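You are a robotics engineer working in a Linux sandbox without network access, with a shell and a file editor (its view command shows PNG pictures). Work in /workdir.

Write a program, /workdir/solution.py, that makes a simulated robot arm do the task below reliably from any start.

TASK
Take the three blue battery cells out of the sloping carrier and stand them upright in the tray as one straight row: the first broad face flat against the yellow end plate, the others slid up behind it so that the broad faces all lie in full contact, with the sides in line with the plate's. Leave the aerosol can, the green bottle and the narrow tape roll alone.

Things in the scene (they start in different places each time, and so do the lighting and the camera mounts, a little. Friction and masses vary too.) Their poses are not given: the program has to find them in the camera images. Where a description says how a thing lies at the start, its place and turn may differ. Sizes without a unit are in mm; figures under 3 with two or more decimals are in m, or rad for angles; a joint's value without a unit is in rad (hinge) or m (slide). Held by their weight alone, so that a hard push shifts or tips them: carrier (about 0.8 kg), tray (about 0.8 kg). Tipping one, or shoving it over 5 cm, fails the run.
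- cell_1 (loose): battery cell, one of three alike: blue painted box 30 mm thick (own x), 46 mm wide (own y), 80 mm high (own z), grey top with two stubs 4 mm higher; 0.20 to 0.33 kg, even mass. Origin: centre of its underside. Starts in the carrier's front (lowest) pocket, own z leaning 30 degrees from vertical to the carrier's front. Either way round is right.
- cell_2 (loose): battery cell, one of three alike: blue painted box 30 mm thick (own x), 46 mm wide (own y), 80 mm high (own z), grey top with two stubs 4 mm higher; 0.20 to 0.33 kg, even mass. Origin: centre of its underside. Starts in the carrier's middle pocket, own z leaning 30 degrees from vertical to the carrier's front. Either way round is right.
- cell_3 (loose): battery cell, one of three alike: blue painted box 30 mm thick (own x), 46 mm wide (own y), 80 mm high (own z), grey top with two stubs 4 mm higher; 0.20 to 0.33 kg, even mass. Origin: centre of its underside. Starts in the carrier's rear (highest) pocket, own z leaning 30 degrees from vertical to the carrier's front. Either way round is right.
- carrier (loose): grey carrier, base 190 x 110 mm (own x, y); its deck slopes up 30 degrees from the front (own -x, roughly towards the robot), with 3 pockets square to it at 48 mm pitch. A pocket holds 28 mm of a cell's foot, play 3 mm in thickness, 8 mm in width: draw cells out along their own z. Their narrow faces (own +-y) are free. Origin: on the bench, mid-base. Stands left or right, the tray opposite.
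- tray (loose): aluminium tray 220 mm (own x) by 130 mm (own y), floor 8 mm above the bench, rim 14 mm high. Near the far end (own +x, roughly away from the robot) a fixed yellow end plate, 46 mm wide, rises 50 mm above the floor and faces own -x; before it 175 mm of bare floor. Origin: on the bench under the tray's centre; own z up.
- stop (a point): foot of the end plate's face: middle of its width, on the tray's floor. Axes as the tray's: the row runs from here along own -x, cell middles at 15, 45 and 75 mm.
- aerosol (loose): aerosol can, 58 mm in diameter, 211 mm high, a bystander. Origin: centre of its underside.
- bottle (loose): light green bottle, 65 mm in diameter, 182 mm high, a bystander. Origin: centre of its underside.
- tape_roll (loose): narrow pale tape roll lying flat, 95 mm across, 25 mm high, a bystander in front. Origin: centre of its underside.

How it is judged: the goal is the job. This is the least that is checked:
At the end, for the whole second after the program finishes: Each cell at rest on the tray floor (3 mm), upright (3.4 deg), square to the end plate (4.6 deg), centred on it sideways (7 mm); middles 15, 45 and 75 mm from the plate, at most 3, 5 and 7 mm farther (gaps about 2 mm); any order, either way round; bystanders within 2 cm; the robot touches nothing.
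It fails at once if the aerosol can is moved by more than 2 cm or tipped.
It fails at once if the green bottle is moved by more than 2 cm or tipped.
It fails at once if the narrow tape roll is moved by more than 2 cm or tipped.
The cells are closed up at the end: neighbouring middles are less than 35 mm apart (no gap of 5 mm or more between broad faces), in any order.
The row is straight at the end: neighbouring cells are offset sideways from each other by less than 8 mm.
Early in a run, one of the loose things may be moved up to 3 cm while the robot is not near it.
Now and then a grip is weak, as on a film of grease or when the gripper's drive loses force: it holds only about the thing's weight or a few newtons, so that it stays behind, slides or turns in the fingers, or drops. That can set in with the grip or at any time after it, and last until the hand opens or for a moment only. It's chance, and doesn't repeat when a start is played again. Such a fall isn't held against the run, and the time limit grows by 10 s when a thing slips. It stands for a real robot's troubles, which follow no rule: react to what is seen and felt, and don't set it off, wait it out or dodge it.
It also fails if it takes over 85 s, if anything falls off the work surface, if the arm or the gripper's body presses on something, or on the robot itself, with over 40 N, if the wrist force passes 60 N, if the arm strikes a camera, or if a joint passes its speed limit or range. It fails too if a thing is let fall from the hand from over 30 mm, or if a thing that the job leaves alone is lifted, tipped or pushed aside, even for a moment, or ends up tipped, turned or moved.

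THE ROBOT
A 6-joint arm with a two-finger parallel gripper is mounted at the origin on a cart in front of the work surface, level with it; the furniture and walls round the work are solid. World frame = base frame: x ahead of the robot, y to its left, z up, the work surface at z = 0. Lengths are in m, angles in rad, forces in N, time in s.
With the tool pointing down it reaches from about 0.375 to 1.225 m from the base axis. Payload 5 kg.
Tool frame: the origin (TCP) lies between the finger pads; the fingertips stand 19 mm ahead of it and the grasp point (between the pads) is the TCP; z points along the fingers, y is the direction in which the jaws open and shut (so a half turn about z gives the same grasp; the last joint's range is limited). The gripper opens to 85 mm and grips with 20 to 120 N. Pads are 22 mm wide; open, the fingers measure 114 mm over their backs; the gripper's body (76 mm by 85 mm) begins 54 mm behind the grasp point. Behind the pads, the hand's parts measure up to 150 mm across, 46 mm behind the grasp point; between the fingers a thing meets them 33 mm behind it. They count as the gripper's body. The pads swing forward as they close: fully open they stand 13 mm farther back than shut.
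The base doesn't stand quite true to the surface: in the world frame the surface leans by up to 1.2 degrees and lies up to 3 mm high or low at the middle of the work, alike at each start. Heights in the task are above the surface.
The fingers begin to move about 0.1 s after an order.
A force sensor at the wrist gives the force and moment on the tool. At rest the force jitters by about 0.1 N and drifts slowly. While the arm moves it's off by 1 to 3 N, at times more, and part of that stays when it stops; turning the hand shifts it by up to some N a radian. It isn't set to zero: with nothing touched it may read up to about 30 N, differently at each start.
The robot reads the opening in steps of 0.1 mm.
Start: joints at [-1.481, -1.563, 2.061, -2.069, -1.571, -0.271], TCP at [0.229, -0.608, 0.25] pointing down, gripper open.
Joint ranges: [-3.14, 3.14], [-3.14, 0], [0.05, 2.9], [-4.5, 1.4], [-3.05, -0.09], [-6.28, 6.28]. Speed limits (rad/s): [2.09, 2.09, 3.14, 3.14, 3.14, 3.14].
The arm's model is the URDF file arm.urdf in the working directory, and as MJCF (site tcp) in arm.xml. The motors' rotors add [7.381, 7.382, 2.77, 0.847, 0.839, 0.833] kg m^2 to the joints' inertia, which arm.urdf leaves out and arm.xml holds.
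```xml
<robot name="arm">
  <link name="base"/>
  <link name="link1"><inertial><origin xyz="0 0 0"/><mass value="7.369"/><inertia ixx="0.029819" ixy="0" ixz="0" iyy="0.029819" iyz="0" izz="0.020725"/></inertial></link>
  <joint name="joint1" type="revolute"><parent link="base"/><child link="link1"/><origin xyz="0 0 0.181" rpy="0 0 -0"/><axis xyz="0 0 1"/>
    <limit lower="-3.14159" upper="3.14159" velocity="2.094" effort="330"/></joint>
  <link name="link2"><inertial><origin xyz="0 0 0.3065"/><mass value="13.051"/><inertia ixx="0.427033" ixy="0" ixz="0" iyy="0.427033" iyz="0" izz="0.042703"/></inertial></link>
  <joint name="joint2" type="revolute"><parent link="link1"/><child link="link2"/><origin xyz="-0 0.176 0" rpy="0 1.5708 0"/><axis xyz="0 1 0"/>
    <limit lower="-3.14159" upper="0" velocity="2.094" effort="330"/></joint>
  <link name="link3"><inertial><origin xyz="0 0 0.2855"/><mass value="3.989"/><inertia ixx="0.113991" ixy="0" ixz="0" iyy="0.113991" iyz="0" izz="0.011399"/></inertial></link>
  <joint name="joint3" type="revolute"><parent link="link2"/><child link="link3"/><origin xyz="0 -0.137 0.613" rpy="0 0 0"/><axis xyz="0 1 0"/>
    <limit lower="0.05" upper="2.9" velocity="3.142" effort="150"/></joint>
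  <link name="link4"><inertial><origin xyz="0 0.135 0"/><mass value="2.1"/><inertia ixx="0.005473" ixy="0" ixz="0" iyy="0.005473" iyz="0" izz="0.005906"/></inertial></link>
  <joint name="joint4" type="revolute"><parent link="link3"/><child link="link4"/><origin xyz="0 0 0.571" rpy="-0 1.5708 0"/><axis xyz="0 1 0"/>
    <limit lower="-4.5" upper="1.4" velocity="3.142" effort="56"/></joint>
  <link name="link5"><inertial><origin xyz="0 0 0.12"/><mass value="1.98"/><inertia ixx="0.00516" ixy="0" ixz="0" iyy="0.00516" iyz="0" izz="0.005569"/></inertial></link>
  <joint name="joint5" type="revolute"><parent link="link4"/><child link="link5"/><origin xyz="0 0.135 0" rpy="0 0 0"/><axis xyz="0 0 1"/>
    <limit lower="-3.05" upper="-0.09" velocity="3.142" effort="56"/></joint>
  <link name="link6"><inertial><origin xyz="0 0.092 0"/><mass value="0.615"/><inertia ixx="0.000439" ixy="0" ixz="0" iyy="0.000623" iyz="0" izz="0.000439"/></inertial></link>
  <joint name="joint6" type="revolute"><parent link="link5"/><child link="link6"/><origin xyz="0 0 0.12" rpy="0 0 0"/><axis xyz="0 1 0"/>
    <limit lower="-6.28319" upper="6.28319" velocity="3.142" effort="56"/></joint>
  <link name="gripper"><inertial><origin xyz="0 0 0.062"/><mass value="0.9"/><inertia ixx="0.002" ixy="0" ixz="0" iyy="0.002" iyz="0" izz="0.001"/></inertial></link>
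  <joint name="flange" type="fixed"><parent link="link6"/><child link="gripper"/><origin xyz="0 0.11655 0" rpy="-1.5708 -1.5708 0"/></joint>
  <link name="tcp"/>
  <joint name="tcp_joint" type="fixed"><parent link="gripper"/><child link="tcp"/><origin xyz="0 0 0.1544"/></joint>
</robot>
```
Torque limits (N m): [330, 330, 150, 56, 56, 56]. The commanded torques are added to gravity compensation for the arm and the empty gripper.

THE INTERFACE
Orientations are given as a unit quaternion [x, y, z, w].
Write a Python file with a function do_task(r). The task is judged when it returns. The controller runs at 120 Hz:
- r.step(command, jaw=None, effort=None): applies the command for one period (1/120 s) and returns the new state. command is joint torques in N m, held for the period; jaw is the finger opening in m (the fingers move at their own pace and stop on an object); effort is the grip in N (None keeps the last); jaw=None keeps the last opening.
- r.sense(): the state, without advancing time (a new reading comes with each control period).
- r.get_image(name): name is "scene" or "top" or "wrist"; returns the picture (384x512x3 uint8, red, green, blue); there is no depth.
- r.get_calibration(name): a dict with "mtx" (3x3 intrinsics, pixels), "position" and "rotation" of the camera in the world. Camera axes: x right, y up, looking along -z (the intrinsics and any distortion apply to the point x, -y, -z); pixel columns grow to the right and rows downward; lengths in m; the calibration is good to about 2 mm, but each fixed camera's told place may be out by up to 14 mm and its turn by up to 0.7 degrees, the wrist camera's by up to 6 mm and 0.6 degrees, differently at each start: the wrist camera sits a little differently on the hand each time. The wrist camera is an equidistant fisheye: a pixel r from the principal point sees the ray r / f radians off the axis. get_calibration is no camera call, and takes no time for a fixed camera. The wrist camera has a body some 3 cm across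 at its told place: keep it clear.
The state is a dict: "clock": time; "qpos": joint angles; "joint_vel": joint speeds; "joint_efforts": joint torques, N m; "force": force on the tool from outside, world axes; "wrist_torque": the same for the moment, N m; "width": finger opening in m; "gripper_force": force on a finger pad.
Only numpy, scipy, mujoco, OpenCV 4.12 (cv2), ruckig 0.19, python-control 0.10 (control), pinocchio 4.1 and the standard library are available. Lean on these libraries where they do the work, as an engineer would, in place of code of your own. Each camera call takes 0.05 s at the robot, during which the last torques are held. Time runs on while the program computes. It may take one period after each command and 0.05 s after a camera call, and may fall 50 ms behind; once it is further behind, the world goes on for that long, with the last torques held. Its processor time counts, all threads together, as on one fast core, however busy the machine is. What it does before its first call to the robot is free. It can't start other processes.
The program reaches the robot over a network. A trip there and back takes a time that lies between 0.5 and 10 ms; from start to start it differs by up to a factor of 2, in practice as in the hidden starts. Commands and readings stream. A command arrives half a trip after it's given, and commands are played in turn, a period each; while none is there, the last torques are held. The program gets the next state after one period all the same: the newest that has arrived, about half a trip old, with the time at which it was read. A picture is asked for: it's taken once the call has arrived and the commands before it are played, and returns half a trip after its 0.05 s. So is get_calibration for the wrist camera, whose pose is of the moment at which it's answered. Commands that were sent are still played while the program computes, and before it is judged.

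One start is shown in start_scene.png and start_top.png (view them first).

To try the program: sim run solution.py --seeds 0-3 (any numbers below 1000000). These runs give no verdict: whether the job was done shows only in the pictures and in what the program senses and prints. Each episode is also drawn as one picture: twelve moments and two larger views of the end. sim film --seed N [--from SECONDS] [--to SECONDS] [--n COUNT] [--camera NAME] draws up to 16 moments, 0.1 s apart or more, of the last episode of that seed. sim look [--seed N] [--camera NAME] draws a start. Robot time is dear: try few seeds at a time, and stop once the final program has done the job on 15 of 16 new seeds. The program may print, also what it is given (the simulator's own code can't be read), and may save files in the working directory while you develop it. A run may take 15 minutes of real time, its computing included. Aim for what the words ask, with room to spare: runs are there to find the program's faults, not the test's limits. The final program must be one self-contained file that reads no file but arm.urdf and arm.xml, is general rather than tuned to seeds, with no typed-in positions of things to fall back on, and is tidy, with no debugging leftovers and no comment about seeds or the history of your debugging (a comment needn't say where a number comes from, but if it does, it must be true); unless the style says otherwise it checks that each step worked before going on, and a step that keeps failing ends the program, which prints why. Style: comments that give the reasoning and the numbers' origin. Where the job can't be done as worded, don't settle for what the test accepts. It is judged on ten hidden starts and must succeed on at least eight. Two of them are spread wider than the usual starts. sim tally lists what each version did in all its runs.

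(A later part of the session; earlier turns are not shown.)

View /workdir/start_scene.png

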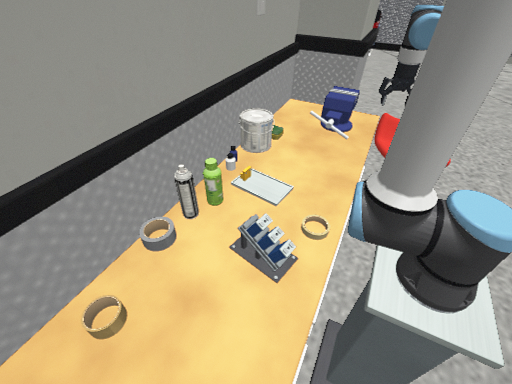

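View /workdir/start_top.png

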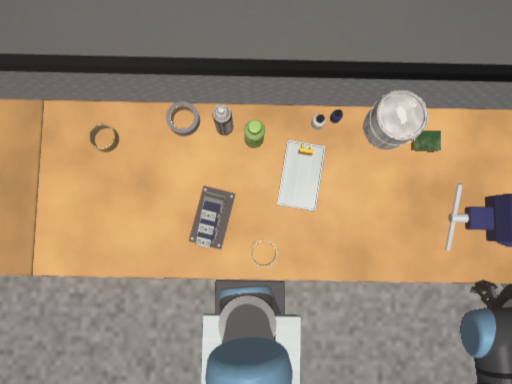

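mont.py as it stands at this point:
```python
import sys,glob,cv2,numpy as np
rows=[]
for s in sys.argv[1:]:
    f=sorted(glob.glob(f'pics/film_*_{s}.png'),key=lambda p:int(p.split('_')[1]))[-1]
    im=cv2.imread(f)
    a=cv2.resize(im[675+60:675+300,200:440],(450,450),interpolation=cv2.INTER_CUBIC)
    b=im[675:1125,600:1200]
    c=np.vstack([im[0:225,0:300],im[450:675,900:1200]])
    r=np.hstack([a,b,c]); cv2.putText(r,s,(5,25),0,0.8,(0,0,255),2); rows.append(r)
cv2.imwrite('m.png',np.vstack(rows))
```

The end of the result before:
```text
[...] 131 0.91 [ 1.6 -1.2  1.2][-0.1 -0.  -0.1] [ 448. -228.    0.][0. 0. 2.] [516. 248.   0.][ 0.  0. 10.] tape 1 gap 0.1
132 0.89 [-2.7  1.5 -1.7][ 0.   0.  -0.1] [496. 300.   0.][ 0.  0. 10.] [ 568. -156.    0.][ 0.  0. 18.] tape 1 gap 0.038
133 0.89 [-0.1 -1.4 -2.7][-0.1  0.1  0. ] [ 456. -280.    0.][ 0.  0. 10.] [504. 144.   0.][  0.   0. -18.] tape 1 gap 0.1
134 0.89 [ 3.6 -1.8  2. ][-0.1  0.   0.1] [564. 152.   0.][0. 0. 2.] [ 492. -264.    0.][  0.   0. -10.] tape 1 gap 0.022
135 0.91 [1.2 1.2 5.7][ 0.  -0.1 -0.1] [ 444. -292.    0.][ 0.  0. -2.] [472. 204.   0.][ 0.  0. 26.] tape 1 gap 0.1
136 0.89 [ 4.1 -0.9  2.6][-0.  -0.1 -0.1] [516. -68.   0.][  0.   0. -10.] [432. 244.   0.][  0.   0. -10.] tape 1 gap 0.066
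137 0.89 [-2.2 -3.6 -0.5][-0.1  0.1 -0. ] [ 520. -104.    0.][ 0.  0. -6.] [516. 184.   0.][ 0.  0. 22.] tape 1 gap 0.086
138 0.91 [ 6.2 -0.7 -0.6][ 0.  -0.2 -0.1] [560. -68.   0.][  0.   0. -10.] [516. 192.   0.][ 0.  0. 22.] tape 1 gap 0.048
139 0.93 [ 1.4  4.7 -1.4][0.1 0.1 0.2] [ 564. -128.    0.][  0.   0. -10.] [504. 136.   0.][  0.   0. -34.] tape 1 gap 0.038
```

```bash
cd /workdir && sim run solution.py --seeds 212-215 2>&1 | tail -40; python3 mont.py 212 213 214 215; sim tally 2>&1 | tail -50
```

```text
seed 212: ran (46.42 s, 0.23 s of it while the program computed)
  peaks (forces smoothed over 0.04 s; joint_speed as a share of its limit): {'wrist_N': 8.57, 'joint_speed': 0.75}
  printed:
    The row is finished after 44.9 s.
seed 213: ran (45.53 s, 0.2 s of it while the program computed)
  peaks (forces smoothed over 0.04 s; joint_speed as a share of its limit): {'wrist_N': 7.69, 'joint_speed': 0.69}
  printed:
    The row is finished after 44.0 s.
seed 214: ran (44.09 s, 0.27 s of it while the program computed)
  peaks (forces smoothed over 0.04 s; joint_speed as a share of its limit): {'wrist_N': 8.21, 'joint_speed': 0.75}
  printed:
    The row is finished after 42.6 s.
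seed 215: ran (39.22 s, 0.2 s of it while the program computed)
  peaks (forces smoothed over 0.04 s; joint_speed as a share of its limit): {'wrist_N': 8.01, 'joint_speed': 0.75}
  printed:
    The row is finished after 37.7 s.
seed 212 drawn, picture: /workdir/pics/film_37_212.png
seed 213 drawn, picture: /workdir/pics/film_37_213.png
seed 214 drawn, picture: /workdir/pics/film_37_214.png
seed 215 drawn, picture: /workdir/pics/film_37_215.png
4 run
versions 1-4: 5 runs
version 5, dev.py: 3 runs, on seeds 1,3-4; peak wrist force 8 N, highest fall 0 mm, largest shift of a thing to be left alone 1 mm
version 6, s1.py: 1 runs, on seeds 5; peak wrist force 11 N, highest fall 3 mm, largest shift of a thing to be left alone 1 mm
version 7, s2.py: 1 runs, on seeds 6; peak wrist force 9 N, highest fall 1 mm, largest shift of a thing to be left alone 1 mm
version 8, s3.py: 1 runs, on seeds 7; peak wrist force 27 N, highest fall 1 mm, largest shift of a thing to be left alone 1 mm
version 9, s1.py: 1 runs, on seeds 8; peak wrist force 9 N, highest fall 1 mm, largest shift of a thing to be left alone 0 mm
version 10, s2.py: 1 runs, on seeds 9; peak wrist force 8 N, highest fall 1 mm, largest shift of a thing to be left alone 0 mm
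version 11, s3.py: 1 runs, on seeds 10; peak wrist force 8 N, highest fall 0 mm, largest shift of a thing to be left alone 0 mm
version 12, dev.py: 4 runs, on seeds 108,111,130,139; peak wrist force 11 N, highest fall 0 mm, largest shift of a thing to be left alone 1 mm
version 13, s1.py: 1 runs, on seeds 108; peak wrist force 10 N, highest fall 32 mm, largest shift of a thing to be left alone 0 mm
version 14, s2.py: 1 runs, on seeds 9; peak wrist force 8 N, highest fall 0 mm, largest shift of a thing to be left alone 0 mm
version 15, s3.py: 1 runs, on seeds 14; peak wrist force 16 N, highest fall 10 mm, largest shift of a thing to be left alone 1 mm
version 16, solution.py as it stands: 16 runs, on seeds 200-215; peak wrist force 10 N, highest fall 0 mm, largest shift of a thing to be left alone 1 mm
```

View /workdir/m.png

```bash
cd /workdir && cat s1.py | tail -75; sim film --seed 108 --from 4 --to 30 --n 16 2>&1 | tail -3
```

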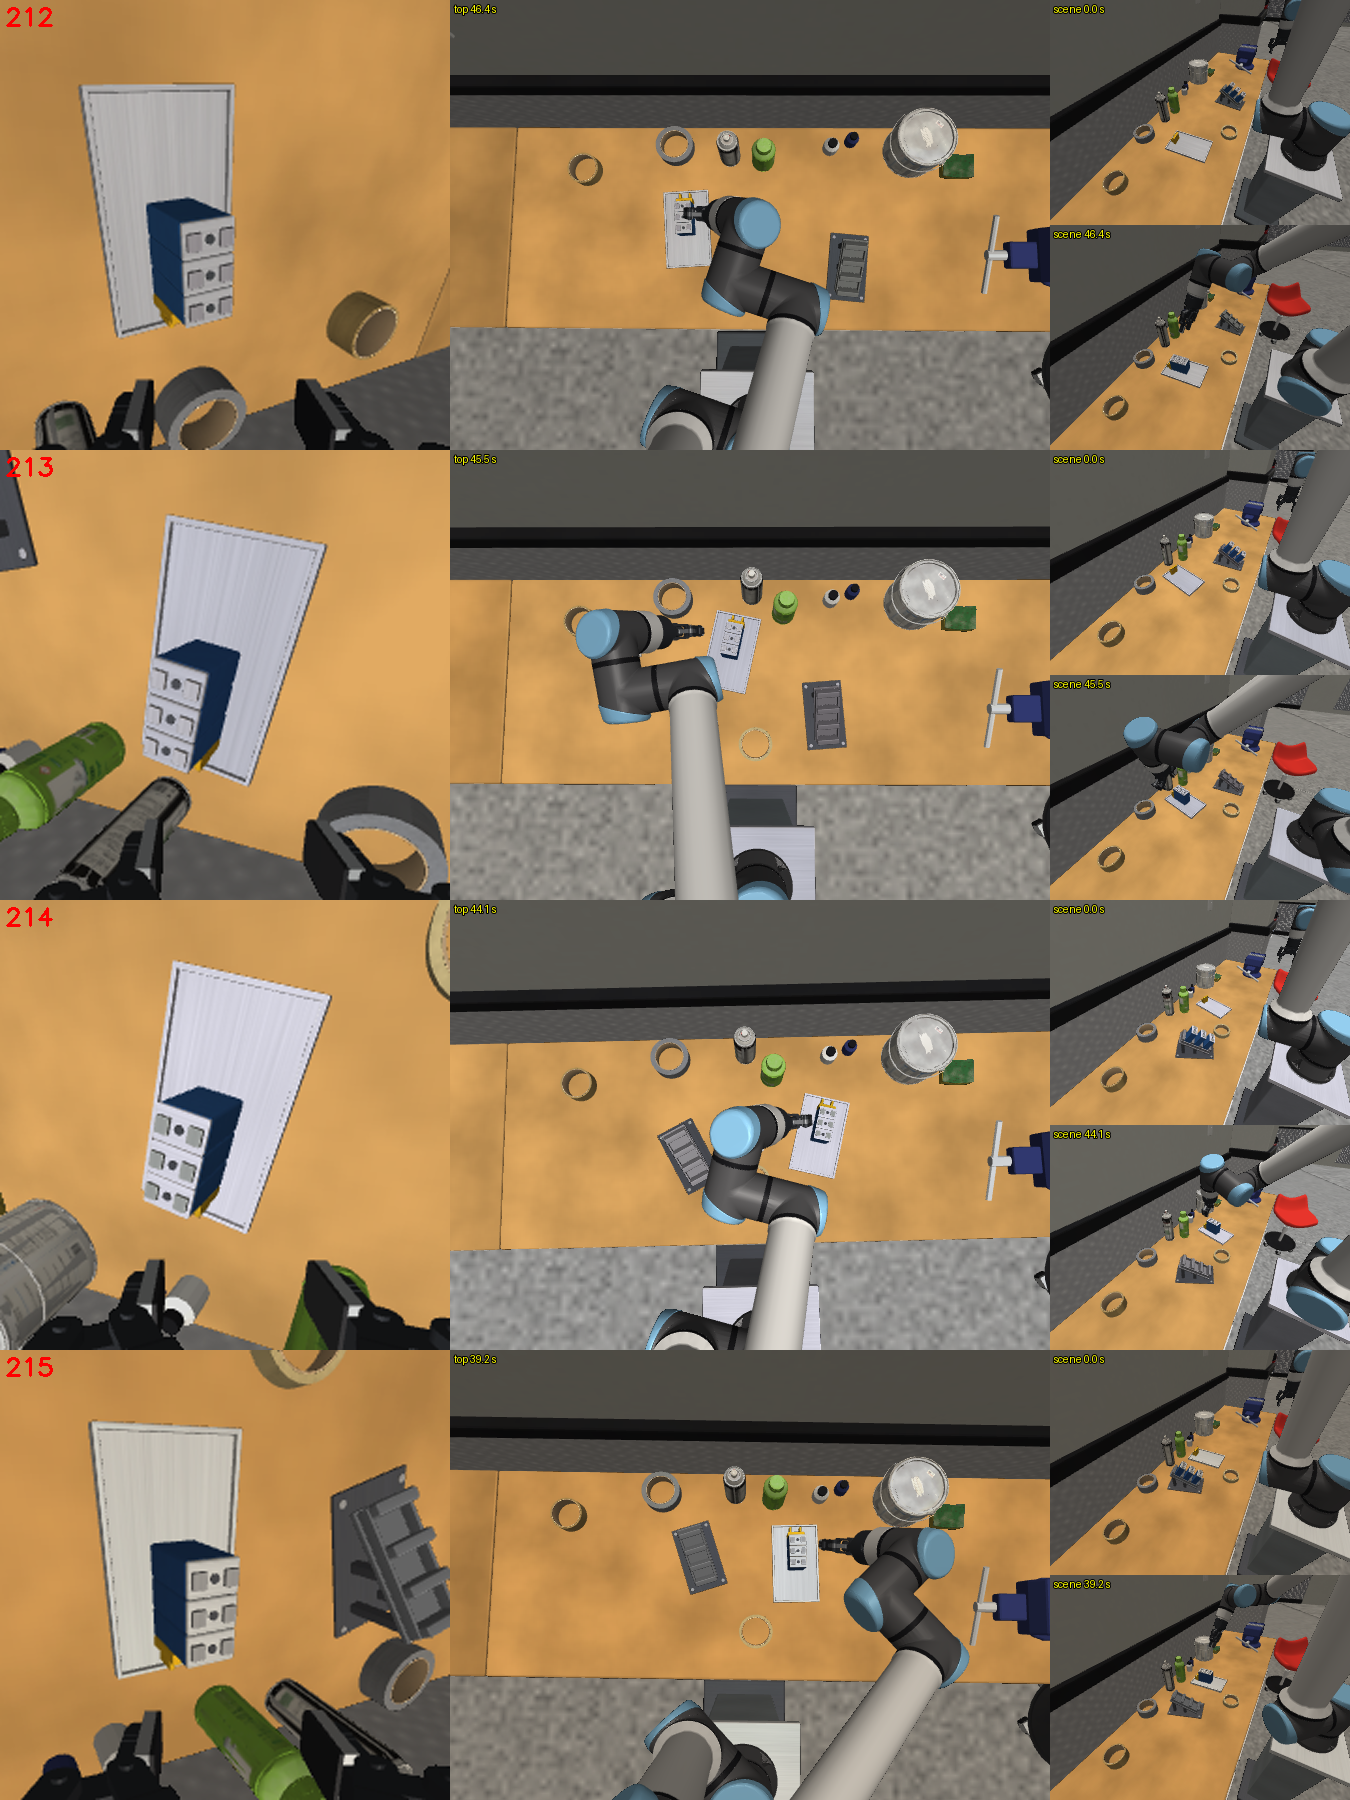

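```text
def say(*a): print(f"{JOB[0].arm.state['clock']:6.2f}",*a)
_init=Job.__init__
def init(self,r): JOB[:]=[self]; _init(self,r)
Job.__init__=init
_send=Arm.send
def send(self,t):
    _send(self,t); s=self.state
    LOG['steps'].append(np.r_[s['clock'],self.q-s['qpos'],s['force'],s['width'],s['gripper_force'],s['qpos'],s['wrist_torque'],t])
Arm.send=send
_look=Job.look
def look(self):
    v=_look(self); LOG['views'].append(dict(t=self.arm.state['clock'],im=self.last_im,cam=v.camera,hand=[tuple(s) for s in v.hand],mtx=self.mtx,mount=self.mount,before=snap(self))); v.n=len(LOG['views'])-1; return v
Job.look=look
def snap(j): return dict(tray=j.tray,carrier=j.carrier,cells=list(j.cells),holding=j.holding,held=None if j.holding is None else j.grasp.held,obst=[tuple(s) for s in j.obstacles],q=j.arm.q,pressed=set(j.pressed),lost=set(j.lost))
_pic=Arm.picture
def pic(self,c):
    im,T=_pic(self,c); JOB[0].last_im=im
    if c=='top' or not LOG['views']: LOG.setdefault('first',[]).append((im,T))
    return im,T
Arm.picture=pic
_fo=fit_outline; SH=[0]
def fit_outline(*a,**k):
    T,s=_fo(*a,**k); SH[0]=max(s,SH[0]) if a[1] is CELL else s; return T,s
_ver=Evidence.contradiction; VD=[0]
def ver(self,T): VD[0]=_ver(self,T); return VD[0]
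Evidence.contradiction=ver
_refit=Job.refit
def refit(self,name,views,first=False):
    old=getattr(self,name); ok=_refit(self,name,views,first); LOG['views'][views[-1].n]['after']=snap(self)
    say(' refit',name,[v.n for v in views],ok,f'{SH[0]:.2f}',fmt(getattr(self,name) if first else inv(old)@getattr(self,name))); return ok
Job.refit=refit
_fc=Job.fit_cell
def fc(self,i,views,guess,sigma):
    VD[0]=-1; SH[0]=0; T=_fc(self,i,views,guess,sigma); LOG['views'][views[-1].n].setdefault('cell',[]).append((i,guess,sigma,T))
    say(' cell',i,'held' if self.holding==i else '',[v.n for v in views],f'{SH[0]:.2f} {VD[0]:.2f}','FAIL' if T is None else fmt(inv(guess)@T), '' if T is None or self.holding==i else ('tray:'+fmt(inv(self.tray)@T) if not self.in_pocket(T) else '')); return T
Job.fit_cell=fc
_run=Job.run
def run(self,path,speed,accel,touch=None):
    f=self.arm.force.copy(); h=_run(self,path,speed,accel,touch)
    if touch is not None and speed<.1: say(' touch',h,self.arm.force-f,fmt(inv(self.tray)@self.arm.tool(self.arm.state['qpos'])@self.grasp.held))
    return h
Job.run=run
for nm in ('pick','put_down','slide_up','survey','inspect','locate'):
    def wrap(f,nm=nm):
        def g(self,*a): say(nm,*a[:1]); return f(self,*a)
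        return g
    setattr(Job,nm,wrap(getattr(Job,nm)))
_close=Job.close
def close(self,i,g): _close(self,i,g); say(' closed',round(self.arm.width*1e3,1),round(self.arm.state['gripper_force']),fmt(g.held@DOWN))
Job.close=close
_do=do_task
def do_task(r):
    try: _do(r)
    except Exception: print(traceback.format_exc())
    finally:
        j=JOB[0]; LOG['end']=snap(j); LOG['steps']=np.array(LOG['steps'])
        fn=f"data/run_{int(LOG['first'][0][0].sum())%100000}.pkl"; print(fn); pickle.dump(LOG,open(fn,'wb'))
STAGES={3:('deck',.03,.0,15)}

# staged mishaps: {n-th put_down: (frame, x, y, yaw, rotvec of tilt in deg, support height)}
_pd=Job.put_down; CNT=[0]
def staged(self):
    CNT[0]+=1; st=STAGES.get(CNT[0])
    if st is None: return _pd(self)
    if st[0]=='deck':
        T=self.carrier@SLOPE@pose((st[1],st[2],.028+.04+.006),(0,0,st[3]*DEG))@inv(self.grasp.held); self.line(T)
        self.arm.move_jaws(OPEN); i=self.holding; self.holding=None; self.arm.hold(.5); self.line(T@shift(z=-.06)); self.holding=i; self.arm.move_jaws(0.); say('STAGED',st); self.check_held()
    fr,x,y,yaw,rv,z=st; side=np.sign(self.carrier[1,3]-self.tray[1,3])
    F={'tray':self.tray,'carrier':self.carrier,'mid':shift(.56,(self.tray[1,3]+self.carrier[1,3])/2,self.tray[2,3])}[fr]
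    C=F@pose((x,y*side,0),(0,0,yaw*DEG))@pose(turn=np.array(rv)*DEG*(side,1,1))
    C=moved(C,UP*(z+.004+abs(C[2,:3])@np.array([.015,.023,.04])))
    T=C@inv(self.grasp.held); self.travel(moved(T,.03*UP)); self.line(T)
    i=self.holding; self.arm.move_jaws(OPEN); self.arm.hold(.3); self.holding=None; self.line(moved(T,.075*UP)); self.holding=i; self.arm.move_jaws(0.)
    say('STAGED',st); self.check_held()
Job.put_down=staged
picture: /workdir/pics/part_0_108.png
```

```bash
cd /workdir && sim film --seed 108 --from 52.5 --to 60 --n 16 --camera wrist 2>&1 | tail -1; cp pics/$(ls -t pics | head -1) a.png; sim film --seed 108 --from 31 --to 37 --n 16 2>&1 | tail -1; cp pics/$(ls -t pics | head -1) b.png; python3 - <<'E'
import pickle,glob,os,numpy as np
for f in sorted(glob.glob('data/run_*.pkl'),key=os.path.getmtime)[-3:]:
    L=pickle.load(open(f,'rb')); s=L['steps']; print(f,s[-1,0])
    if abs(s[-1,0]-70.8)<.35:
        m=(s[:,0]>53)&(s[:,0]<57)
        for r in s[m][::15]: print(round(r[0],2),r[7:10].round(1),round(r[10]*1e3,1),round(r[11],1))
E
```

```text
picture: /workdir/pics/part_1_108.png
picture: /workdir/pics/part_2_108.png
data/run_48572.pkl 70.7667
53.01 [ 10.2   8.5 -14.4] 59.9 0.0
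53.13 [ 10.    6.6 -14.3] 62.4 0.0
53.26 [ 10.3   6.9 -15.2] 70.0 0.0
53.38 [  9.6   4.8 -16.4] 70.0 0.0
53.51 [ 10.3   6.5 -13. ] 70.0 0.0
53.63 [  9.1   8.8 -13.5] 70.0 0.0
53.76 [ 10.5   8.2 -12.9] 70.0 0.0
53.88 [  9.7   8.4 -13.4] 70.0 0.0
54.01 [ 10.3   7.3 -13.8] 70.0 0.0
54.13 [ 10.5   7.8 -13.7] 70.0 0.0
54.32 [ 10.6   7.9 -12.9] 70.0 0.0
54.44 [ 10.1   7.8 -11.4] 70.0 0.0
54.57 [ 10.9   7.4 -14.9] 70.0 0.0
54.69 [  9.7   8.2 -14.5] 70.0 0.0
54.82 [  9.6   7.4 -15.2] 70.0 0.0
54.94 [ 10.5   7.4 -12.8] 70.0 0.0
55.07 [ 10.4   7.4 -13.8] 68.6 0.0
55.19 [ 10.3   7.6 -13.3] 50.7 0.0
55.32 [ 10.4   7.1 -17.4] 45.3 67.1
55.44 [ 11.1   7.  -17.6] 45.3 66.8
55.57 [ 10.3   7.7 -15.7] 45.7 30.4
55.69 [  9.5   8.4 -13.8] 45.7 18.8
55.88 [  9.8   7.5 -15.8] 45.4 28.3
56.0 [  8.6   8.1 -12.5] 45.4 29.8
56.12 [  9.6   7.5 -13.8] 45.4 29.4
56.25 [ 10.    7.2 -13.7] 59.6 0.0
56.38 [ 10.    7.4 -14.9] 59.9 0.0
56.5 [  9.9   8.3 -15. ] 59.9 0.0
56.62 [ 11.1   8.8 -13.6] 59.9 0.0
56.75 [  9.9   7.4 -11.8] 59.9 0.0
56.88 [ 10.    7.6 -14.3] 59.9 0.0
data/run_20497.pkl 68.5417
data/run_74696.pkl 70.375
```

View /workdir/a.png

View /workdir/b.png

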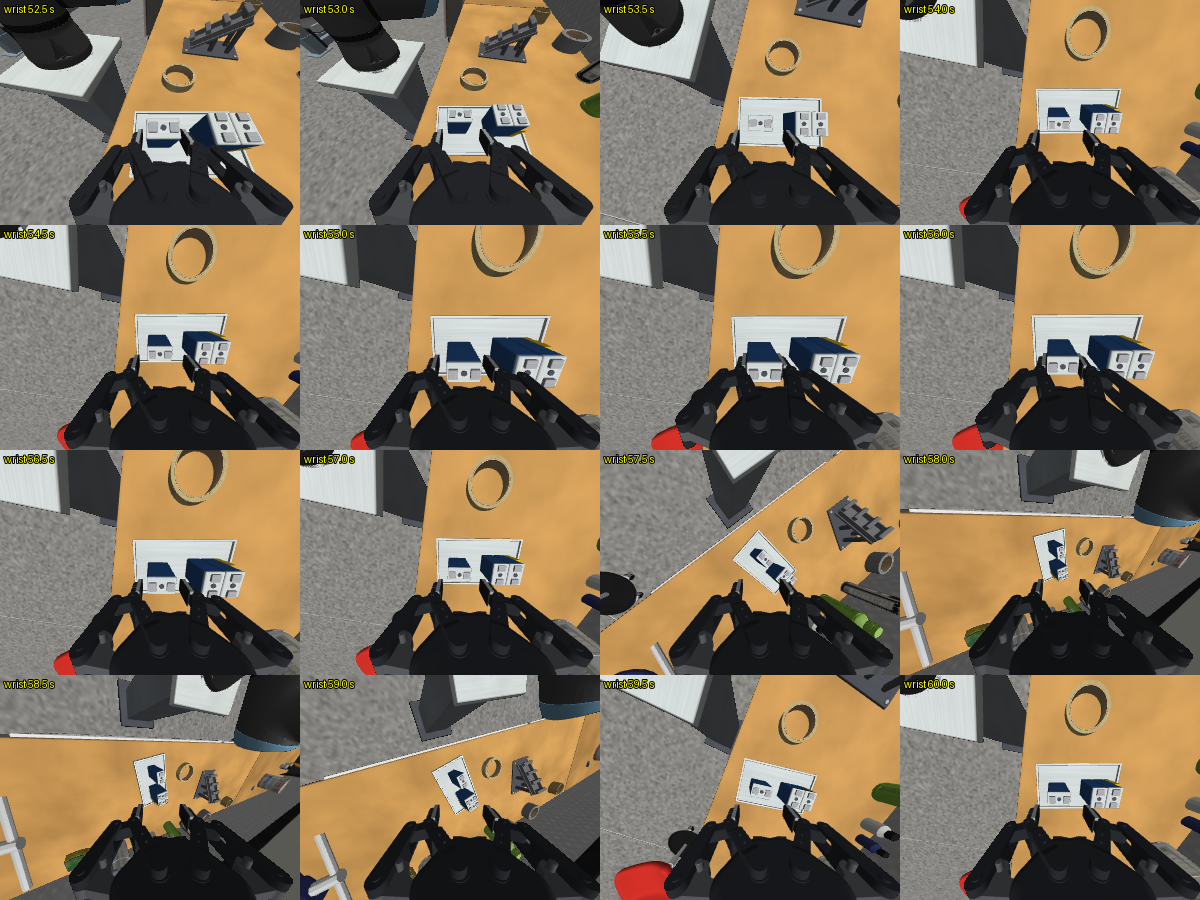

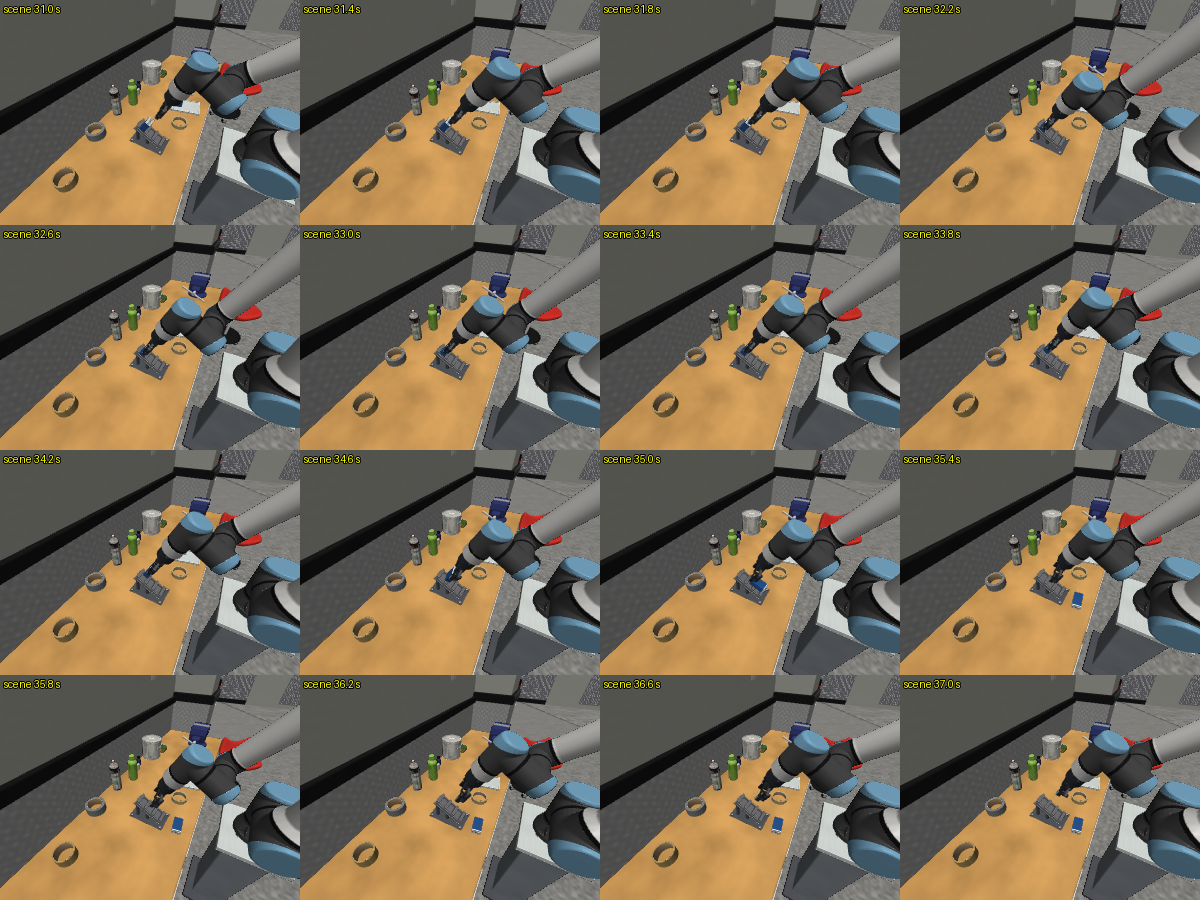

